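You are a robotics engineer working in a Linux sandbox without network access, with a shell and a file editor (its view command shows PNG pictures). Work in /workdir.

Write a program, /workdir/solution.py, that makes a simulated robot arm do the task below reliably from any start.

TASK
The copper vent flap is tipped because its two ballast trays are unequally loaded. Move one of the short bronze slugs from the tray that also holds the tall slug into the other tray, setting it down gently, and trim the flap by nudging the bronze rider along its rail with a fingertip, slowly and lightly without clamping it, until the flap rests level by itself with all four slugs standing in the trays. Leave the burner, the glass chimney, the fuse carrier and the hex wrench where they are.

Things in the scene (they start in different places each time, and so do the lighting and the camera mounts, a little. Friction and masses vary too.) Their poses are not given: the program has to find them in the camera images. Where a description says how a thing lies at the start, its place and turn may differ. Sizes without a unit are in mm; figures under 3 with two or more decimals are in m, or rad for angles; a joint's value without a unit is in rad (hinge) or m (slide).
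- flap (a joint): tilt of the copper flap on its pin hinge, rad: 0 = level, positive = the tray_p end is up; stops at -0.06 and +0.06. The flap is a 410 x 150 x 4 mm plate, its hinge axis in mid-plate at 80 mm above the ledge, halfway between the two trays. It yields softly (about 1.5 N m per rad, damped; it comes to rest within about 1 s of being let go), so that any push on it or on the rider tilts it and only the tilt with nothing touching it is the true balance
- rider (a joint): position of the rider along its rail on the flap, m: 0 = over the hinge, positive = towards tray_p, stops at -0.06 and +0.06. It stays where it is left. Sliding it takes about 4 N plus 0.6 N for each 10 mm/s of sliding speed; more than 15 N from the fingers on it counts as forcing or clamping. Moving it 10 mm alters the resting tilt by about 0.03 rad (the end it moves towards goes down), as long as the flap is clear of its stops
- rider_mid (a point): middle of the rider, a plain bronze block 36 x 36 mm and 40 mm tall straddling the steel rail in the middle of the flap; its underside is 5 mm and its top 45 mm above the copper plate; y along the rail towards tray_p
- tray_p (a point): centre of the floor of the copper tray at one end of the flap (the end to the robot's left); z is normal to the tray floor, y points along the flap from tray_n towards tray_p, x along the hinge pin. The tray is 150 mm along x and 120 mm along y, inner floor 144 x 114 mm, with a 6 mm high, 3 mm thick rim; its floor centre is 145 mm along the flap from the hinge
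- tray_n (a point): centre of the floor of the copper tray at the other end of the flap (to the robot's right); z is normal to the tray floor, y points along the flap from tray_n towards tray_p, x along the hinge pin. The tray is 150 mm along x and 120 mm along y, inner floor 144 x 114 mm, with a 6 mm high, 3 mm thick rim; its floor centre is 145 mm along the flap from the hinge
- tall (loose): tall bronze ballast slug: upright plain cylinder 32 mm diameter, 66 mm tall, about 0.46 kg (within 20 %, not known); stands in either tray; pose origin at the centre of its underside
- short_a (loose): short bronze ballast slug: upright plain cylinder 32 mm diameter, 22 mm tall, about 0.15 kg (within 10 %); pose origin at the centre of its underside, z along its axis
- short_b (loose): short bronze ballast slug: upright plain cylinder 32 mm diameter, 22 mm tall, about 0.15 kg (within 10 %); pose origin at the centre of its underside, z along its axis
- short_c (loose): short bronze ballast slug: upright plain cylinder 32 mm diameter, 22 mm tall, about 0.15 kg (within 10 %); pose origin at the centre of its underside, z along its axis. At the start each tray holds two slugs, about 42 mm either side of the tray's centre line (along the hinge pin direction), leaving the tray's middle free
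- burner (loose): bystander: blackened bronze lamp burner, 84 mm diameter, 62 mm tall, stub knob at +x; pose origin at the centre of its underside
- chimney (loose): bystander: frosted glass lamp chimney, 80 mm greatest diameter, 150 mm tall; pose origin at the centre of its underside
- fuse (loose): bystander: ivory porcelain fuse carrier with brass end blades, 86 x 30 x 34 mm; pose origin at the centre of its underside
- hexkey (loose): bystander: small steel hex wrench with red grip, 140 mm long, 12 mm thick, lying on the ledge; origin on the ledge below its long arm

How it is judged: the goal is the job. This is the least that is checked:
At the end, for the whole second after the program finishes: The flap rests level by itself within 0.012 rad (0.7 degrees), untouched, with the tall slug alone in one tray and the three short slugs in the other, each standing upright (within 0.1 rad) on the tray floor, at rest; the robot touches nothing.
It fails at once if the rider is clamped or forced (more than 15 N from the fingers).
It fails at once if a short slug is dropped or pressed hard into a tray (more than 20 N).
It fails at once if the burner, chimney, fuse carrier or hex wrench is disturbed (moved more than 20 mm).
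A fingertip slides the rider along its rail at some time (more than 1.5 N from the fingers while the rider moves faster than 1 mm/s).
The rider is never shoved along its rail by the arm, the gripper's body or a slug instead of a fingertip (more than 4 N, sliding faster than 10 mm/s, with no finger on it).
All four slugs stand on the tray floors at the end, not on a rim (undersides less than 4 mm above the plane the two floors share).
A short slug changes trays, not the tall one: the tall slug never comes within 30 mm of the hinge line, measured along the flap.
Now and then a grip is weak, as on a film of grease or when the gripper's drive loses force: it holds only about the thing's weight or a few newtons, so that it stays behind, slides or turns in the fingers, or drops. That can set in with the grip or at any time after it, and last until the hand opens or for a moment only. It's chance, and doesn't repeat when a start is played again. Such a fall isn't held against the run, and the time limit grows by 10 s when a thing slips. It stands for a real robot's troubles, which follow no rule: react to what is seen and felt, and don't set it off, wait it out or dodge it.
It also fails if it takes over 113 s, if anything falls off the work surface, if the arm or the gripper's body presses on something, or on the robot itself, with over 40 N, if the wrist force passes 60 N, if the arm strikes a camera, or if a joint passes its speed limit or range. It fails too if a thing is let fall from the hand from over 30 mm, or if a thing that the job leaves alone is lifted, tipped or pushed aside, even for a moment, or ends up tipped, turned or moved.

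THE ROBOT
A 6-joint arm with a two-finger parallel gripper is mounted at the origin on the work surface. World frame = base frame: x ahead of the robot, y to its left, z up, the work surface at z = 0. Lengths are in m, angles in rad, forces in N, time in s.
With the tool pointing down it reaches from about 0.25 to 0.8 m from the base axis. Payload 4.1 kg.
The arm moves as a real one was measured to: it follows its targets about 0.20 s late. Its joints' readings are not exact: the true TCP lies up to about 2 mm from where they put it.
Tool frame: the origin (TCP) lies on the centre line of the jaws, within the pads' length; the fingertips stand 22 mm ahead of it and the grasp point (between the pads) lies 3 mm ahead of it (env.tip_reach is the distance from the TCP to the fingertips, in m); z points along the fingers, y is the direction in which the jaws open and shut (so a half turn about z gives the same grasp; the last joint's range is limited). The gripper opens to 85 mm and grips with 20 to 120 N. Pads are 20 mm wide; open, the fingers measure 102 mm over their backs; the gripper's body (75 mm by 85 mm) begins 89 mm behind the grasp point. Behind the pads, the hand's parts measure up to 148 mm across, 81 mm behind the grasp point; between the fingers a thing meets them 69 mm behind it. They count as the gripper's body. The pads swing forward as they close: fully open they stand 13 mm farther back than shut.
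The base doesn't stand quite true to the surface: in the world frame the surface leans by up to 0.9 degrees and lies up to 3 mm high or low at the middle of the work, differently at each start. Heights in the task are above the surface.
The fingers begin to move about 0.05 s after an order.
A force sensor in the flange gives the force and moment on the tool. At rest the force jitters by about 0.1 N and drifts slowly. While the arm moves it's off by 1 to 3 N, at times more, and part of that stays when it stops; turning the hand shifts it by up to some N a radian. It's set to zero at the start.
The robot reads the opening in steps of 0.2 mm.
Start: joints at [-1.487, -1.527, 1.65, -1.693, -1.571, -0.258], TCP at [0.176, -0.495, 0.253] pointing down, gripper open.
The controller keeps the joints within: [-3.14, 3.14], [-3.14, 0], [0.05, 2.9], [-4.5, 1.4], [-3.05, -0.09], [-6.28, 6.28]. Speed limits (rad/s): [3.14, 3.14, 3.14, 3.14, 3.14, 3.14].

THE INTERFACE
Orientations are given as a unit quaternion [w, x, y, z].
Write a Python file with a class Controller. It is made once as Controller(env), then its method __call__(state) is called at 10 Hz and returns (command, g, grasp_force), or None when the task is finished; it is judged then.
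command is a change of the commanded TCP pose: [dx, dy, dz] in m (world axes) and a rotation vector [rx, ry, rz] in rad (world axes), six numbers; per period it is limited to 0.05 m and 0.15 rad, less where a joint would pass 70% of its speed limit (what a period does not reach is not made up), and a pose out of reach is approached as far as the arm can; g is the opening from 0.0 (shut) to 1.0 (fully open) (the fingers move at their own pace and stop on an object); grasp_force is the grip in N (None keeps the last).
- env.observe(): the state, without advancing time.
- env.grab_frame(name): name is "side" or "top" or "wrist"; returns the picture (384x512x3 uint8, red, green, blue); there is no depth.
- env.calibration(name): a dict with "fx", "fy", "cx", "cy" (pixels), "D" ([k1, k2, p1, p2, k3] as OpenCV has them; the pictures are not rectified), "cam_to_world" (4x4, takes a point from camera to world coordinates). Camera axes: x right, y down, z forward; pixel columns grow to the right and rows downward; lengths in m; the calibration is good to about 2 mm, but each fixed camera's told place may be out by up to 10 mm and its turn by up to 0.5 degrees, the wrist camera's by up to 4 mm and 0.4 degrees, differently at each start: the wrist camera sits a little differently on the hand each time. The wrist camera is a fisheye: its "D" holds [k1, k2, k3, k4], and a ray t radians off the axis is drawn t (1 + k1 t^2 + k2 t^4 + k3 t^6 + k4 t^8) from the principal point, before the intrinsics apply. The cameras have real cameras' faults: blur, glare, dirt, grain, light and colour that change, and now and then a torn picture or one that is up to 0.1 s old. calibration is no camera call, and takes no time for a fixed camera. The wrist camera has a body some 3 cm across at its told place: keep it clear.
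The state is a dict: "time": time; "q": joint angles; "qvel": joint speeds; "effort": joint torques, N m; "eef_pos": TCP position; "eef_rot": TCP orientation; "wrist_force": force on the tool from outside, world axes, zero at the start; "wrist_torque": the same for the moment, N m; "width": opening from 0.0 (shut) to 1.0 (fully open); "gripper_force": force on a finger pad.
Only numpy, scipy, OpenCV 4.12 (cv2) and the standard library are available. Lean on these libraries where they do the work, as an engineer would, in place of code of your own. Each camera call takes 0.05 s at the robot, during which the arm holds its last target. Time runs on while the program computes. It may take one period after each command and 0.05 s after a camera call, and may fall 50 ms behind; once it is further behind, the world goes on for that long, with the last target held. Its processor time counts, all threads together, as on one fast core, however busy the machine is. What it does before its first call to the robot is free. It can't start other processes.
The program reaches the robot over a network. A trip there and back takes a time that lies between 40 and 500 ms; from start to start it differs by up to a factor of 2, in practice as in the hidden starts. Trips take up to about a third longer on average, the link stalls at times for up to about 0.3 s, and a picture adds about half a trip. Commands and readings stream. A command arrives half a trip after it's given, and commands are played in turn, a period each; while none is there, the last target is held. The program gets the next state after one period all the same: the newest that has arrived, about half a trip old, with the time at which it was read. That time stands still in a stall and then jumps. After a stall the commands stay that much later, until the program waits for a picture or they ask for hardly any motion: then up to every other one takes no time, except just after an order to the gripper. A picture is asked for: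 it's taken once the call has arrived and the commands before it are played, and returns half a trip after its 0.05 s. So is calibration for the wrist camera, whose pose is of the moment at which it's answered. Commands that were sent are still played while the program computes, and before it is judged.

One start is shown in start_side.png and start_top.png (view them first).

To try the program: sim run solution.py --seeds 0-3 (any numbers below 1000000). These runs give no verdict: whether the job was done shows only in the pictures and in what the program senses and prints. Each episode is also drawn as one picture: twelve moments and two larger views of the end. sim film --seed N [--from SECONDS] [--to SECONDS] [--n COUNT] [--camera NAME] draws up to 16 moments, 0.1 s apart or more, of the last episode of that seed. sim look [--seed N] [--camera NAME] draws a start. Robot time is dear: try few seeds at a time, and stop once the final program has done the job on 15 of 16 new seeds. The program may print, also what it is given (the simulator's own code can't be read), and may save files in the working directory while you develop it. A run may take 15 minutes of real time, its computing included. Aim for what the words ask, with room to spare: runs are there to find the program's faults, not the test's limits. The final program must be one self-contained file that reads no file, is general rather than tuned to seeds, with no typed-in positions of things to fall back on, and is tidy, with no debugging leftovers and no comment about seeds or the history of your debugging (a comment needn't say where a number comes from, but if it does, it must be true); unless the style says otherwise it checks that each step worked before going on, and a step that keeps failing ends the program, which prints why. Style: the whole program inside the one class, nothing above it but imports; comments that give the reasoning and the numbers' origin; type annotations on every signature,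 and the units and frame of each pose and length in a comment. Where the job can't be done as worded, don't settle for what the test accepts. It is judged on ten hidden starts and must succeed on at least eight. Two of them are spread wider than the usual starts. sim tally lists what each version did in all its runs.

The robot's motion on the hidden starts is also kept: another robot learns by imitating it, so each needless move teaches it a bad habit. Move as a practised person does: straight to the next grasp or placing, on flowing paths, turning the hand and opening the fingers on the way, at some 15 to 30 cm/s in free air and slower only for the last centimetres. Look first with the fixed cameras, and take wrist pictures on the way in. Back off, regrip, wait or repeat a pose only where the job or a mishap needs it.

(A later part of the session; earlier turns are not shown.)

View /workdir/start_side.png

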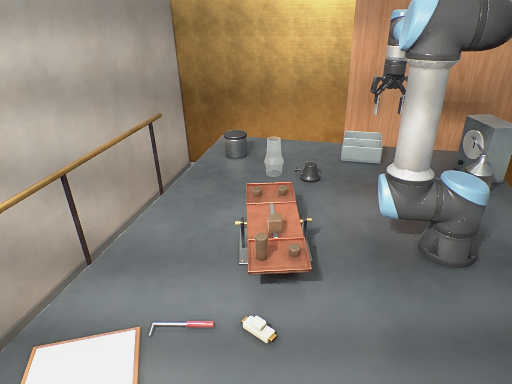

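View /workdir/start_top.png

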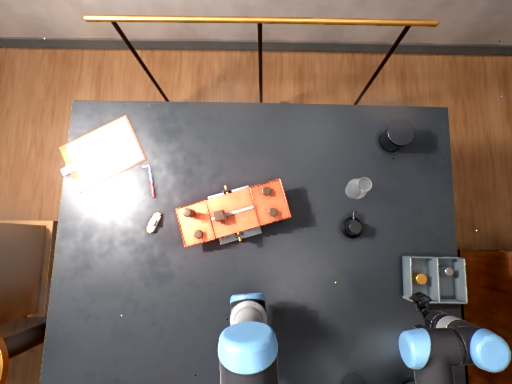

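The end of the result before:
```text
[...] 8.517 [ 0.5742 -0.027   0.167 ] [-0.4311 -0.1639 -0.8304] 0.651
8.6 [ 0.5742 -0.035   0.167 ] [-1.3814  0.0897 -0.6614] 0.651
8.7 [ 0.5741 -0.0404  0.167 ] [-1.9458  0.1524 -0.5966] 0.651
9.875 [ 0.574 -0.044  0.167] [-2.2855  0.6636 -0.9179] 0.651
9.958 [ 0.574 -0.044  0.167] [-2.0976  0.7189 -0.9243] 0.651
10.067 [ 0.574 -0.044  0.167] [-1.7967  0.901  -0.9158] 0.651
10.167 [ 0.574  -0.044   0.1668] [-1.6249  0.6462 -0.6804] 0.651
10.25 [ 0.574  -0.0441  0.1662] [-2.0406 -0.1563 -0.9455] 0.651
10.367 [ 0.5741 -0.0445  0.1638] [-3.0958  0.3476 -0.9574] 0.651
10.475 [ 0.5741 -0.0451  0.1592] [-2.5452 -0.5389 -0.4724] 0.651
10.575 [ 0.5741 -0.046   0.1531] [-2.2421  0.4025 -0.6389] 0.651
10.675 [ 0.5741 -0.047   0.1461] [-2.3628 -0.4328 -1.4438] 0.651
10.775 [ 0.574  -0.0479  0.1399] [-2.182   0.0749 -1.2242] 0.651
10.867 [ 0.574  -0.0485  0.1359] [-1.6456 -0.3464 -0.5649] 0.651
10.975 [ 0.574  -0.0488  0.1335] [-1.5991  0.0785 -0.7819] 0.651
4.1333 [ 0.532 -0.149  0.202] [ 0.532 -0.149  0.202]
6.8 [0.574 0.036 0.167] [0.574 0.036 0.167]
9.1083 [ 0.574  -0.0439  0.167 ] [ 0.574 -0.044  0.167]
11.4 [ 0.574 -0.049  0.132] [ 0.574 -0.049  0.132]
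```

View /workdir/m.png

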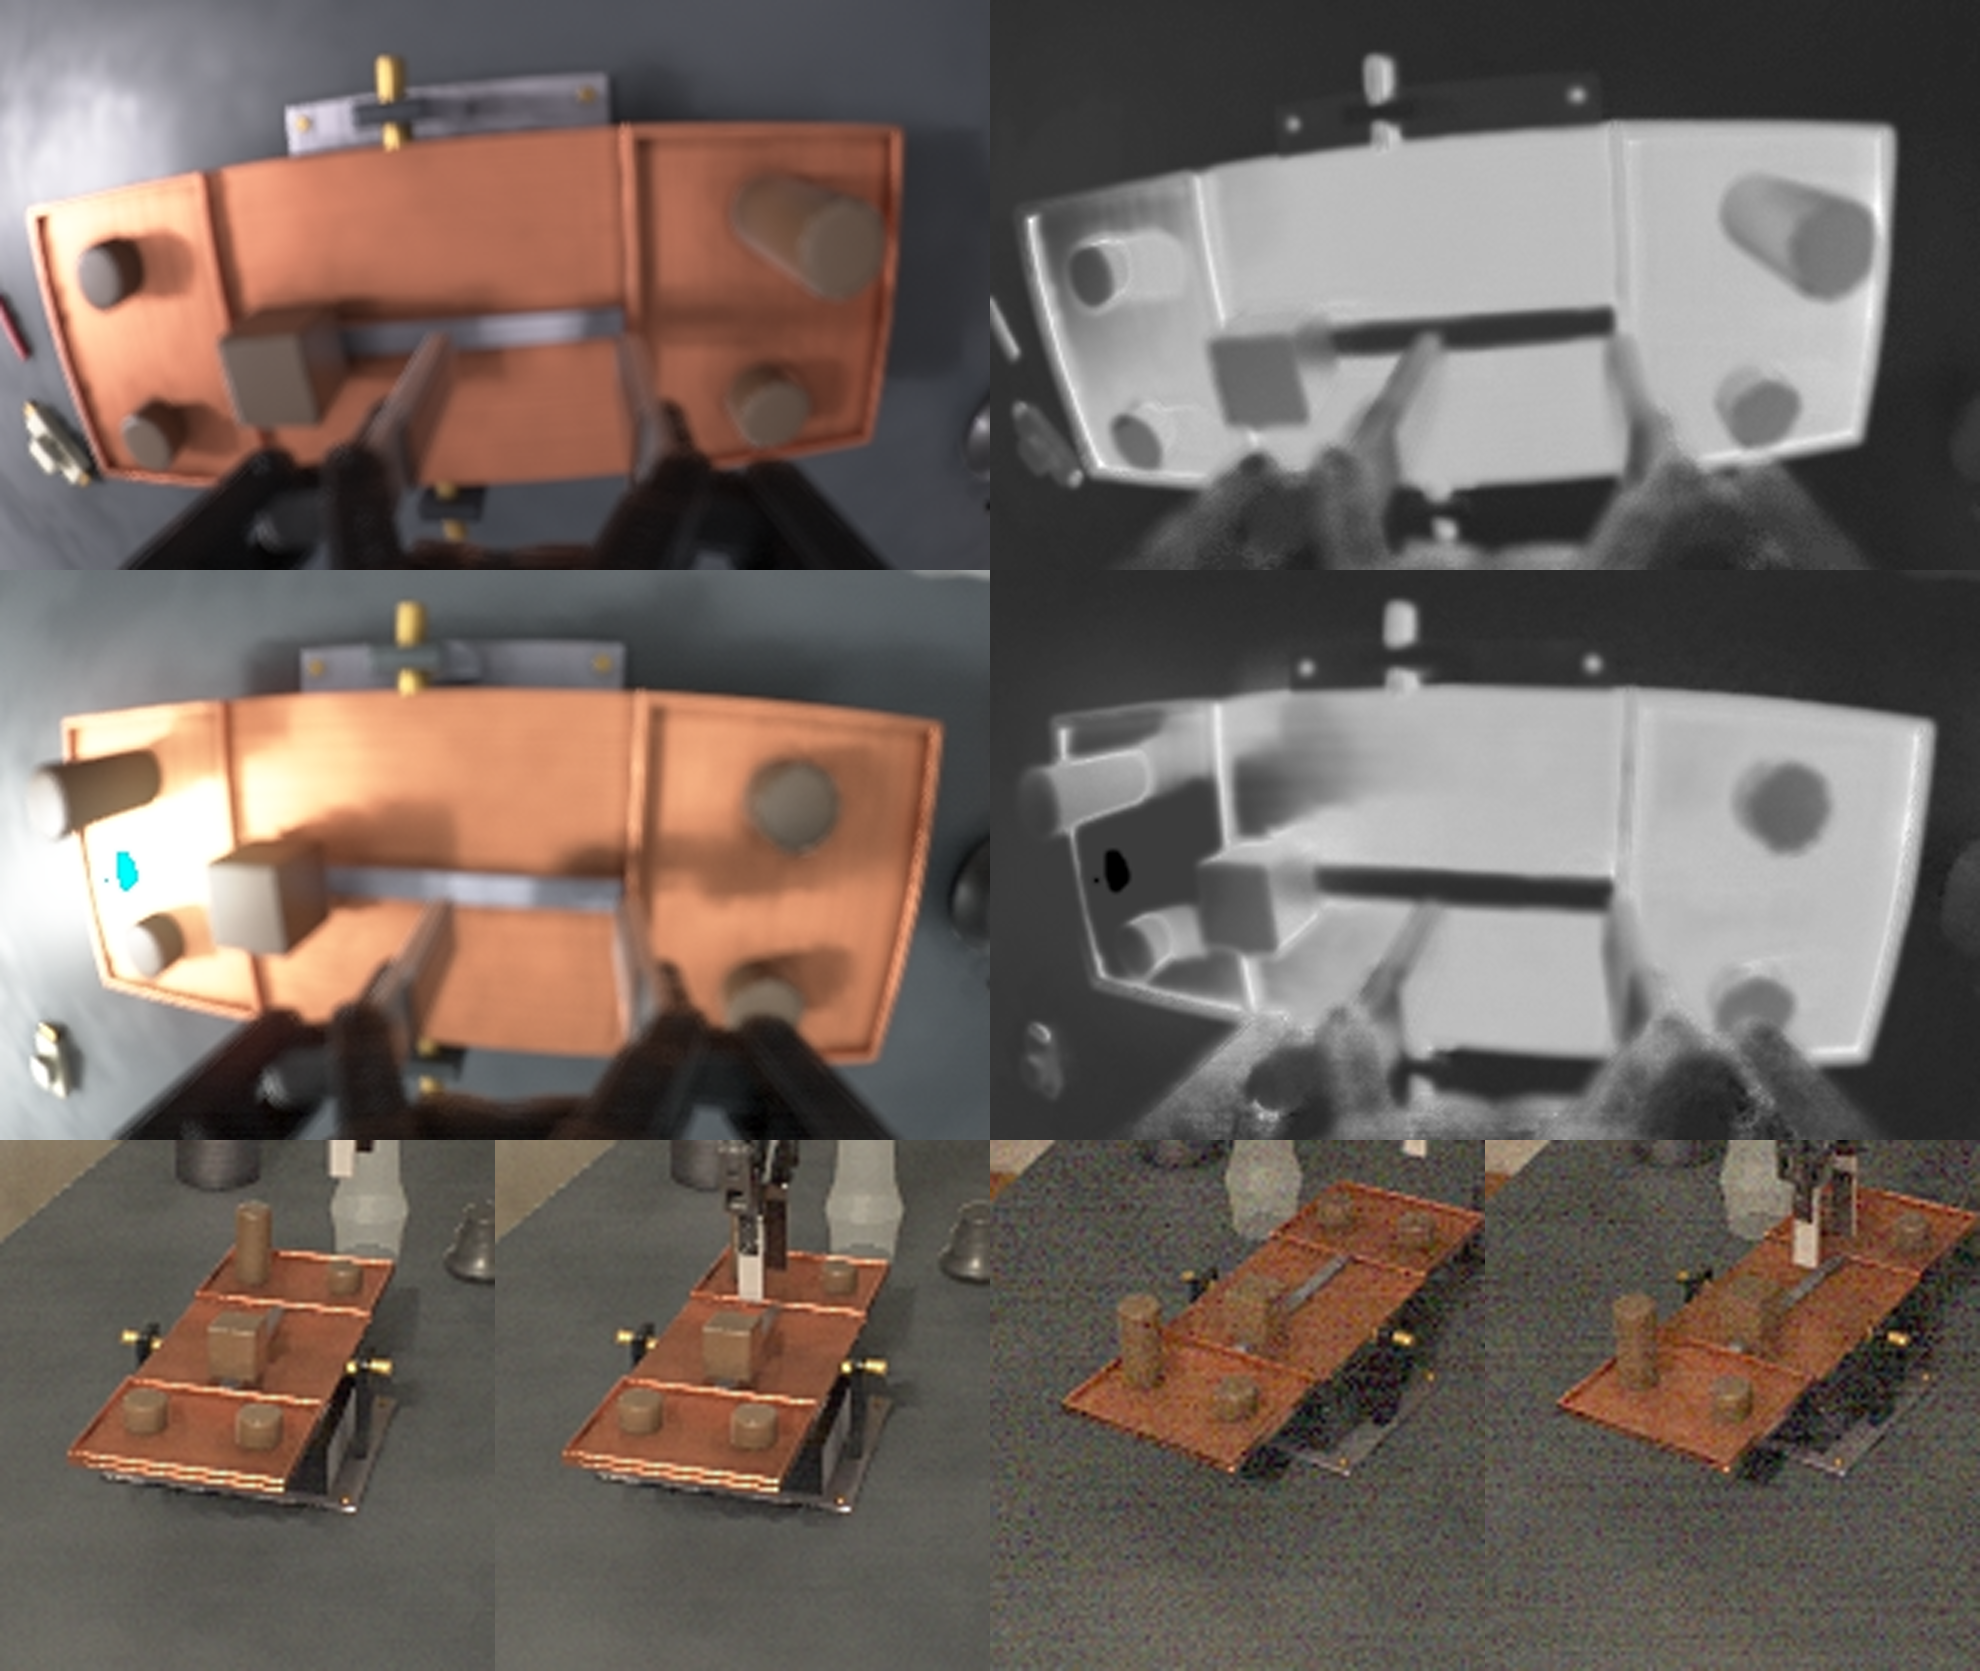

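```bash
cd /workdir; cat > solution.py <<'E'
import cv2
import numpy as np
from collections.abc import Generator
from typing import Any
from scipy.interpolate import PchipInterpolator
from scipy.ndimage import gaussian_filter1d, map_coordinates
from scipy.spatial.transform import Rotation


class Controller:
    HALF_X, HALF_Y, TRAY_Y, TRAY_IN = 0.075, 0.205, 0.145, 0.085
    FLOOR, RIM = 0.002, 0.008
    HINGE_Z, STOP = 0.080, 0.06
    SLUG_R, SHORT, TALL, SLUG_X = 0.016, 0.022, 0.066, 0.042
    RIDER_HALF, RIDER_TOP, RIDER_END = 0.018, 0.047, 0.06
    CAMERAS = ("top", "side", "wrist")

    def __init__(self, env: Any) -> None:
        self.env = env
        self.views = []
        self.tilts = []
        self.tilt_priors = []
        self.stand = np.eye(4)
        self.mount = {c: np.zeros(6) for c in self.CAMERAS}
        self.bias = {c: np.zeros(9) for c in self.CAMERAS}
        self.solids = []

    @staticmethod
    def pose(twist: np.ndarray) -> np.ndarray:
        out = np.eye(4)
        out[:3, :3] = cv2.Rodrigues(np.asarray(twist[3:], float))[0]
        out[:3, 3] = twist[:3]
        return out

    @staticmethod
    def apply(pose: np.ndarray, points: np.ndarray) -> np.ndarray:
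        return np.asarray(points) @ pose[:3, :3].T + pose[:3, 3]

    def flap(self, tilt: float) -> np.ndarray:
        return self.stand @ self.pose(np.array([0, 0, 0, tilt, 0, 0]))

    @staticmethod
    def pixels(cal: dict, points: np.ndarray) -> np.ndarray:
        x, y, z = np.moveaxis(points, -1, 0)
        d = cal["D"]
        if len(d) == 4:
            r = np.hypot(x, y) + 1e-12
            t = np.arctan2(r, z)
            s = t * np.polyval([d[3], d[2], d[1], d[0], 1], t * t) / r
            u, v = x * s, y * s
        else:
            x, y = x / z, y / z
            r2 = x * x + y * y
            s = np.polyval([d[4], d[1], d[0], 1], r2)
            u = x * s + 2 * d[2] * x * y + d[3] * (r2 + 2 * x * x)
            v = y * s + 2 * d[3] * x * y + d[2] * (r2 + 2 * y * y)
        return np.stack([cal["fx"] * u + cal["cx"], cal["fy"] * v + cal["cy"]], -1)

    def camera(self, view: dict) -> np.ndarray:
        return view["told"] @ self.pose(self.mount[view["name"]] + view["jitter"])

    def to_camera(self, view: dict) -> np.ndarray:
        return np.linalg.inv(self.camera(view)) @ self.flap(self.tilts[view["moment"]])

    def project(self, view: dict, points: np.ndarray) -> np.ndarray:
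        return self.pixels(view["cal"], self.apply(self.to_camera(view), points))

    @staticmethod
    def sample(image: np.ndarray, uv: np.ndarray) -> np.ndarray:
        uv = uv.astype(np.float32)
        flat = uv.reshape(-1, uv.shape[-2], 2)
        out = cv2.remap(image, flat, None, cv2.INTER_LINEAR, borderMode=cv2.BORDER_REPLICATE)
        return out.reshape(uv.shape[:-1] + image.shape[2:])

    def make_view(self, name, image, cal, told, hand, moment, loose=1.0):
        rgb = cv2.GaussianBlur(image.astype(np.float32), (0, 0), 0.7)
        r, g, b = cv2.split(rgb)
        mid = np.s_[100:260:4, 130:380:4]
        grey = np.percentile((r[mid] + 1) / (b[mid] + 1), 30)
        chroma = r - grey * b
        return dict(name=name, cal=cal, told=told, hand=hand, moment=moment, jitter=np.zeros(6), loose=loose,
                    chroma=chroma, red=chroma / (r + grey * b + 20), light=np.log(r + g + b + 30), image=image)

    def find_flap(self, views):
        step = 0.006
        xs, ys = np.arange(0.15, 0.95, step), np.arange(-0.55, 0.55, step)
        grid = np.stack(np.meshgrid(xs, ys, [self.HINGE_Z + 0.005], indexing="ij"), -1)[:, :, 0]
        copper = np.zeros(grid.shape[:2], np.float32)
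        for view in views:
            uv = self.pixels(view["cal"], self.apply(np.linalg.inv(view["told"]), grid))
            copper += np.clip(self.sample(view["red"], uv) / 0.25, 0, 1) / len(views)
        kx, ky = np.meshgrid(*[np.arange(-42, 43) * step] * 2, indexing="ij")
        best = (-1.0, 0, 0, 0)
        for yaw in np.radians(np.arange(-88, 90, 4)):
            u = np.abs(kx * np.cos(yaw) + ky * np.sin(yaw))
            v = np.abs(ky * np.cos(yaw) - kx * np.sin(yaw))
            inside = (u < self.HALF_X) & (v < self.HALF_Y)
            ring = (u < self.HALF_X + 0.03) & (v < self.HALF_Y + 0.03) & ~inside
            score = cv2.filter2D(copper, -1, (inside / inside.sum() - ring / ring.sum()).astype(np.float32))
            _, peak, _, (j, i) = cv2.minMaxLoc(score)
            best = max(best, (peak, xs[i], ys[j], yaw))
        self.stand = self.pose(np.array([best[1], best[2], self.HINGE_Z, 0, 0, best[3]]))
        return best[0]

    def outline(self, view):
        eye = np.linalg.inv(self.to_camera(view))[:3, 3]
        step = 0.003 if view["name"] != "top" else 0.005
        rows = []
        for sign in (-1, 1):
            for x in np.arange(-self.HALF_X + 0.006, self.HALF_X - 0.005, step):
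                z = -self.FLOOR if sign * eye[1] > self.HALF_Y else self.RIM
                rows.append((x, sign * self.HALF_Y, z, 0, sign, 0, 3 + 4 * (sign > 0)))
            for y in np.arange(-self.HALF_Y + 0.007, self.HALF_Y - 0.006, step * 1.5):
                if abs(y) < 0.014 or abs(abs(y) - self.TRAY_IN) < 0.007:
                    continue
                part = int(y > -self.TRAY_IN) + int(y > self.TRAY_IN)
                z = -self.FLOOR if sign * eye[0] > self.HALF_X else self.FLOOR if part == 1 else self.RIM
                rows.append((sign * self.HALF_X, y, z, sign, 0, 0, part + 4 * (sign > 0)))
        rows = np.array(rows)
        rows = rows[self.visible(view, rows[:, :3], self.solids)]
        return rows[:, :3], rows[:, 3:6], rows[:, 6].astype(int)

    def visible(self, view, points, solids):
        to_flap = np.linalg.inv(self.flap(self.tilts[view["moment"]]))
        eye = (to_flap @ self.camera(view))[:3, 3]
        balls = [(x, y, z, r + 0.005) for x, y, top, r in solids for z in np.arange(top - 0.004, 0.005, -0.012)]
        hand, half = view["hand"]
        for side in (-1, 1):
            for z, out, r in ((0.012, 0.004, 0.014), (-0.003, 0.004, 0.014), (-0.02, 0.008, 0.02), (-0.04, 0.018, 0.026), (-0.07, 0.02, 0.032)):
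                balls.append((*self.apply(to_flap @ hand, [0, side * (half + out), z]), r))
        for z in (-0.12, -0.17) if view["name"] != "wrist" else (-0.11,):
            balls.append((*self.apply(to_flap @ hand, [0, 0, z]), 0.045))
        balls = np.array(balls)
        rays = points - eye
        length = np.linalg.norm(rays, axis=1, keepdims=True)
        centres = balls[:, :3] - eye
        along = np.clip(rays / length @ centres.T, 0, length)
        return ((centres ** 2).sum(1) - along ** 2 > balls[:, 3] ** 2).all(1) 

    def find_edges(self, view, reach):
        points, outward, part = self.outline(view)
        uv = self.project(view, points)
        tangent = self.project(view, points + 1e-3 * np.cross(outward, [0, 0, 1])) - uv
        tangent /= np.linalg.norm(tangent, axis=1, keepdims=True)
        normal = tangent[:, ::-1] * [1, -1]
        normal *= np.sign(((self.project(view, points + 1e-3 * outward) - uv) * normal).sum(1))[:, None]
        steps = np.arange(-reach - 3, reach + 3.01, 0.25)
        line = uv[:, None] + steps[:, None] * normal[:, None]
        def drop(image):
            profile = sum(self.sample(image, line + k * tangent[:, None]) for k in (-1, 0, 1)) / 3
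            return -gaussian_filter1d(profile, 2.5, axis=1, order=1) * 4
        rough, fine = drop(view["red"]), drop(view[self.FINE])
        rows = np.arange(len(uv))
        at = rough[:, 12:-12].argmax(1) + 12
        strength = rough[rows, at]
        found = steps[at]
        for _ in range(4):
            w = np.maximum(fine, 0) ** 2 * np.exp(-0.5 * ((steps - found[:, None]) / 1.5) ** 2) + 1e-12
            found = (w * steps).sum(1) / w.sum(1)
        keep = (strength > max(0.015, 0.3 * np.median(strength))) & (np.abs(found) < reach) & (uv > 3).all(1) & (uv < [508, 380]).all(1)
        view.update(points=points[keep], normal=normal[keep], part=part[keep], edge=(uv + found[:, None] * normal)[keep])
    FINE='chroma'

    def adjust(self, scale):
        nt = len(self.tilts)
        first = 6 + 15 * 3 + nt
        size = first + 6 * len(self.views)
        value, sigma = np.zeros(size), np.ones(size)
        up = self.stand[2, :3]
        value[2:5], sigma[2:5] = (self.stand[2, 3] - self.HINGE_Z, up[1], -up[0]), (0.002, 0.008, 0.008)
        for k, name in enumerate(self.CAMERAS):
            shift, turn = (0.002, 0.0035) if name == "wrist" else (0.005, 0.0045)
            value[6 + 15 * k:21 + 15 * k] = np.r_[self.mount[name], self.bias[name]]
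            sigma[6 + 15 * k:21 + 15 * k] = [shift] * 3 + [turn] * 3 + [0.25] * 8 + [0.4]
        priors = np.array(self.tilt_priors)
        value[51:first], sigma[51:first] = self.tilts - priors[:, 0], priors[:, 1]
        hessian, gradient = np.zeros((size, size)), np.zeros(size)
        for k, view in enumerate(self.views):
            own = first + 6 * k
            value[own:own + 6] = view["jitter"]
            sigma[own:own + 6] = view["loose"] * np.repeat((0.0003, 0.0005) if view["name"] == "wrist" else (1e-5, 1e-4), 3)
            to_cam = self.to_camera(view)
            p = self.apply(to_cam, view["points"])
            uv = self.pixels(view["cal"], p + np.r_[np.zeros((1, 3)), 1e-5 * np.eye(3)][:, None])
            grad = (((uv[1:] - uv[0]) * view["normal"]).sum(-1) / 1e-5).T
            parts = np.c_[np.eye(8)[view["part"]], np.ones(len(p))]
            miss = ((uv[0] - view["edge"]) * view["normal"]).sum(1) + parts @ self.bias[view["name"]]
            tilt = self.pose(np.array([0, 0, 0, self.tilts[view["moment"]], 0, 0]))[:3, :3]
            g_stand = grad @ to_cam[:3, :3] @ tilt.T
            j_stand = np.c_[g_stand, np.cross(view["points"] @ tilt.T, g_stand)]
            j_cam = -np.c_[grad, np.cross(p, grad)]
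            jac = np.c_[j_stand, j_cam, parts, j_stand[:, 3], j_cam]
            base = 6 + 15 * self.CAMERAS.index(view["name"])
            cols = np.r_[0:6, base:base + 15, 51 + view["moment"], own:own + 6]
            weight = 1 / (1 + (miss / scale) ** 2) / max(scale, 0.6) ** 2
            hessian[np.ix_(cols, cols)] += jac.T @ (weight[:, None] * jac)
            gradient[cols] += jac.T @ (weight * miss)
            view["miss"] = miss
        hessian += np.diag(sigma ** -2.0)
        change = -np.linalg.solve(hessian, gradient + value / sigma ** 2)
        self.spread = np.sqrt(np.diag(np.linalg.inv(hessian))[51:first])
        self.stand = self.stand @ self.pose(change[:6])
        for k, name in enumerate(self.CAMERAS):
            self.mount[name] += change[6 + 15 * k:12 + 15 * k]
            self.bias[name] += change[12 + 15 * k:21 + 15 * k]
        self.tilts = list(self.tilts + change[51:first])
        for k, view in enumerate(self.views):
            view["jitter"] += change[first + 6 * k:first + 6 * k + 6]

    def fit(self, views, reaches):
        self.views += [v for v in views if not any(v is w for w in self.views)]
        for reach in reaches:
            for view in views:
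                self.find_edges(view, reach)
            for scale in (reach / 2, reach / 4, max(reach / 8, 0.4)):
                self.adjust(scale)
E
cat > t1.py <<'E'
import pickle,glob,cv2,numpy as np,time,sys
from solution import Controller as C
from scipy.spatial.transform import Rotation as R
np.set_printoptions(precision=4,suppress=True,linewidth=200)
def hand(st):
    T=np.eye(4);T[:3,:3]=R.from_quat(st['eef_rot'][[1,2,3,0]]).as_matrix();T[:3,3]=st['eef_pos'];return T,st['width']*0.0425
def draw(c,v,box,f=3):
    im=cv2.resize(v['image'][...,::-1],None,fx=f,fy=f,interpolation=cv2.INTER_CUBIC)
    for e,m in zip(v['edge'],v['miss']): cv2.circle(im,tuple(((e+.5)*f).astype(int)),1,(0,255,0) if abs(m)<.5 else (255,0,0),-1)
    u=(c.project(v,np.zeros((1,3)))[0]*f).astype(int); im=cv2.copyMakeBorder(im,600,600,600,600,0);u+=600
    return im[u[1]-box[1]:u[1]+box[1],u[0]-box[0]:u[0]+box[0]]
if __name__=='__main__':
 for fine in ('chroma','red'):
  C.FINE=fine; rows=[]
  for f in sorted(glob.glob('data/fly*')):
    d=pickle.load(open(f,'rb')); c=C(None); c.tilts=[0.];c.tilt_priors=[(0,.06)]
    t=time.time()
    V=[c.make_view(n,im,cal,cal['cam_to_world'],hand(d['log'][0]),0) for n,(im,cal) in zip(('top','side'),d['V'])]
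    c.find_flap(V); c.fit(V,(10,6,3)); t0=c.tilts[0]; c.tilt_priors[0]=(np.sign(t0)*.06,1e-4); c.fit(V,(3,)); t=time.time()-t
    s0=c.stand.copy()
    c.solids=[(.042,-.145*np.sign(t0),.068,.022),(0,.048,.047,.026)]
    for k,p in enumerate(d['pics']):
        if k: c.tilts.append(c.tilts[0]);c.tilt_priors.append((0,.06))
        v=c.make_view('wrist',p['im'],p['c'],p['c']['cam_to_world'],hand(p['st']),k); c.fit([v],(10,5,3) if k==0 else (5,3))
    w=np.array(c.tilts); sp=c.spread[1:]
    for k,p in enumerate(d['pics']):
        c.tilts.append(c.tilts[0]);c.tilt_priors.append((0,.06)); cal=d['V'][1][1]
        v=c.make_view('side',p['side'],cal,cal['cam_to_world'],hand(p['st']),len(c.tilts)-1); c.fit([v],(5,3))
    print(fine,'t0 %.3f %.2fs'%(t0,t),'wrist',w[1:]-w[0],sp,'side',np.array(c.tilts[4:])-w[0],c.spread[4],'moved',(c.stand-s0)[:3,3],'lean',c.stand[2,:2],'z',c.stand[2,3].round(4))
    print('    rms',[round(float(np.median(abs(v['miss']))*1.48),2) for v in c.views],c.mount['wrist'],c.bias['wrist'].round(2))
    rows.append(np.hstack([draw(c,c.views[0],(200,190)),draw(c,c.views[-1],(200,190)),draw(c,c.views[2],(350,190),2),draw(c,c.views[5],(350,190),2)]))
  if fine=='chroma': cv2.imwrite('m.png',np.vstack(rows))
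E
python3 t1.py
```

View /workdir/m.png

```text
chroma t0 0.058 0.11s wrist [-0.0025 -0.0055 -0.0033] [0.0033 0.0034 0.003 ] side [-0.0005 -0.0009 -0.0008 -0.0008] 0.0014527810287456807 moved [-0.0045 -0.0026  0.    ] lean [ 0.0047 -0.0028] z 0.0802
    rms [0.16, 0.21, 0.25, 0.22, 0.15, 0.18, 0.2, 0.19, 0.2, 0.2] [-0.0009 -0.0008 -0.0003 -0.0011  0.0032  0.0052] [ 0.11  0.31 -0.26 -0.05  0.14  0.03 -0.02  0.04  0.79]
chroma t0 -0.067 0.10s wrist [-0.0078 -0.0043 -0.0031] [0.0034 0.0038 0.0035] side [ 0.0001 -0.     -0.0004 -0.0007] 0.0016993085117651158 moved [ 0.0037 -0.003  -0.0017] lean [-0.0063 -0.0087] z 0.078
    rms [0.12, 0.28, 0.2, 0.22, 0.2, 0.18, 0.2, 0.32, 0.24, 0.23] [-0.0001  0.0009 -0.0016  0.0014  0.0007  0.0055] [-0.07  0.14  0.52 -0.2   0.21 -0.17  0.4  -0.44  0.98]
chroma t0 0.043 0.10s wrist [0.0123 0.0058 0.0068] [0.0031 0.0032 0.003 ] side [-0.0008 -0.0004 -0.0003 -0.0007] 0.0014988869715677712 moved [-0.0019  0.0035 -0.0005] lean [ 0.0107 -0.0063] z 0.0794
    rms [0.16, 0.15, 0.23, 0.16, 0.15, 0.13, 0.14, 0.16, 0.15, 0.14] [-0.     -0.0001 -0.0004  0.0019 -0.      0.0014] [-0.13 -0.09  0.16  0.13  0.16 -0.16  0.05  0.02  0.37]
chroma t0 0.067 0.09s wrist [ 0.0068 -0.0071 -0.0038] [0.0033 0.0034 0.0031] side [-0.     -0.0003 -0.0002 -0.0002] 0.0014397862044501354 moved [-0.0114  0.     -0.0013] lean [0.0016 0.0053] z 0.0791
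    rms [0.16, 0.12, 0.23, 0.27, 0.24, 0.28, 0.15, 0.15, 0.17, 0.17] [-0.0011 -0.0013 -0.002   0.0008 -0.0066 -0.002 ] [-0.11 -0.11  0.29  0.22  0.11 -0.1   0.02 -0.11  0.56]
chroma t0 -0.044 0.10s wrist [ 0.0002 -0.0021 -0.0008] [0.0032 0.0033 0.003 ] side [ 0.0016  0.0004 -0.0002  0.    ] 0.0018383835546680856 moved [ 0.0036 -0.0064 -0.0011] lean [-0.0128  0.0019] z 0.0794
    rms [0.24, 0.16, 0.2, 0.17, 0.14, 0.16, 0.17, 0.14, 0.14, 0.14] [-0.0005  0.0006 -0.0012  0.0023 -0.0041  0.0035] [ 0.4   0.1  -0.12 -0.18  0.19 -0.11 -0.08 -0.02  0.47]
red t0 0.060 0.09s wrist [ 0.0001 -0.0024 -0.0008] [0.0033 0.0033 0.003 ] side [-0.0003 -0.0002 -0.0003 -0.0003] 0.0014212159839861365 moved [-0.0037 -0.0037 -0.0001] lean [ 0.0006 -0.0021] z 0.0805
    rms [0.22, 0.17, 0.3, 0.27, 0.19, 0.23, 0.16, 0.16, 0.18, 0.16] [-0.0008 -0.0007 -0.0004 -0.0012  0.0034  0.0042] [ 0.23  0.24 -0.3  -0.09  0.37 -0.01 -0.14 -0.02  0.72]
red t0 -0.064 0.09s wrist [-0.0056 -0.0014 -0.0005] [0.0034 0.0038 0.0035] side [ 0.0008  0.0003  0.0001 -0.0001] 0.0017114335815212333 moved [ 0.0043 -0.0039 -0.0018] lean [-0.0058 -0.0096] z 0.0784
    rms [0.23, 0.37, 0.3, 0.45, 0.38, 0.38, 0.27, 0.31, 0.33, 0.26] [-0.      0.0009 -0.0018  0.0001  0.0003  0.0051] [-0.13  0.37  0.5  -0.26  0.46 -0.18  0.28 -0.55  1.24]
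red t0 0.045 0.10s wrist [0.0155 0.0013 0.0005] [0.0032 0.0033 0.0031] side [-0.0008 -0.0006 -0.0002 -0.0009] 0.0016096135421541878 moved [-0.0008  0.0044 -0.0015] lean [ 0.016  -0.0054] z 0.0787
    rms [0.27, 0.27, 0.32, 0.24, 0.22, 0.3, 0.27, 0.31, 0.25, 0.26] [ 0.0001  0.0006 -0.0015  0.0012 -0.0017  0.0006] [-0.16  0.15  0.23  0.12  0.2   0.01 -0.02 -0.17  0.92]
red t0 0.069 0.10s wrist [ 0.0073 -0.0085 -0.0051] [0.0033 0.0034 0.0032] side [0.0002 0.     0.0001 0.0001] 0.0014363213105153731 moved [-0.0109  0.0002 -0.0019] lean [-0.      0.0067] z 0.0787
    rms [0.23, 0.17, 0.32, 0.28, 0.41, 0.41, 0.16, 0.17, 0.17, 0.19] [-0.0009 -0.0012 -0.0027  0.0001 -0.0062 -0.0024] [-0.1   0.07  0.2   0.16  0.29 -0.05 -0.12 -0.14  0.83]
red t0 -0.048 0.09s wrist [0.0061 0.0012 0.0032] [0.0034 0.0034 0.0031] side [ 0.001   0.0009 -0.0002  0.0006] 0.0016827683804990948 moved [ 0.0052 -0.0079 -0.0017] lean [-0.0106 -0.0035] z 0.0787
    rms [0.27, 0.17, 0.38, 0.31, 0.24, 0.27, 0.16, 0.15, 0.15, 0.15] [-0.0005  0.001  -0.0018  0.0029 -0.0032  0.0032] [ 0.42  0.32 -0.26 -0.22  0.36 -0.   -0.24 -0.08  0.8 ]
```

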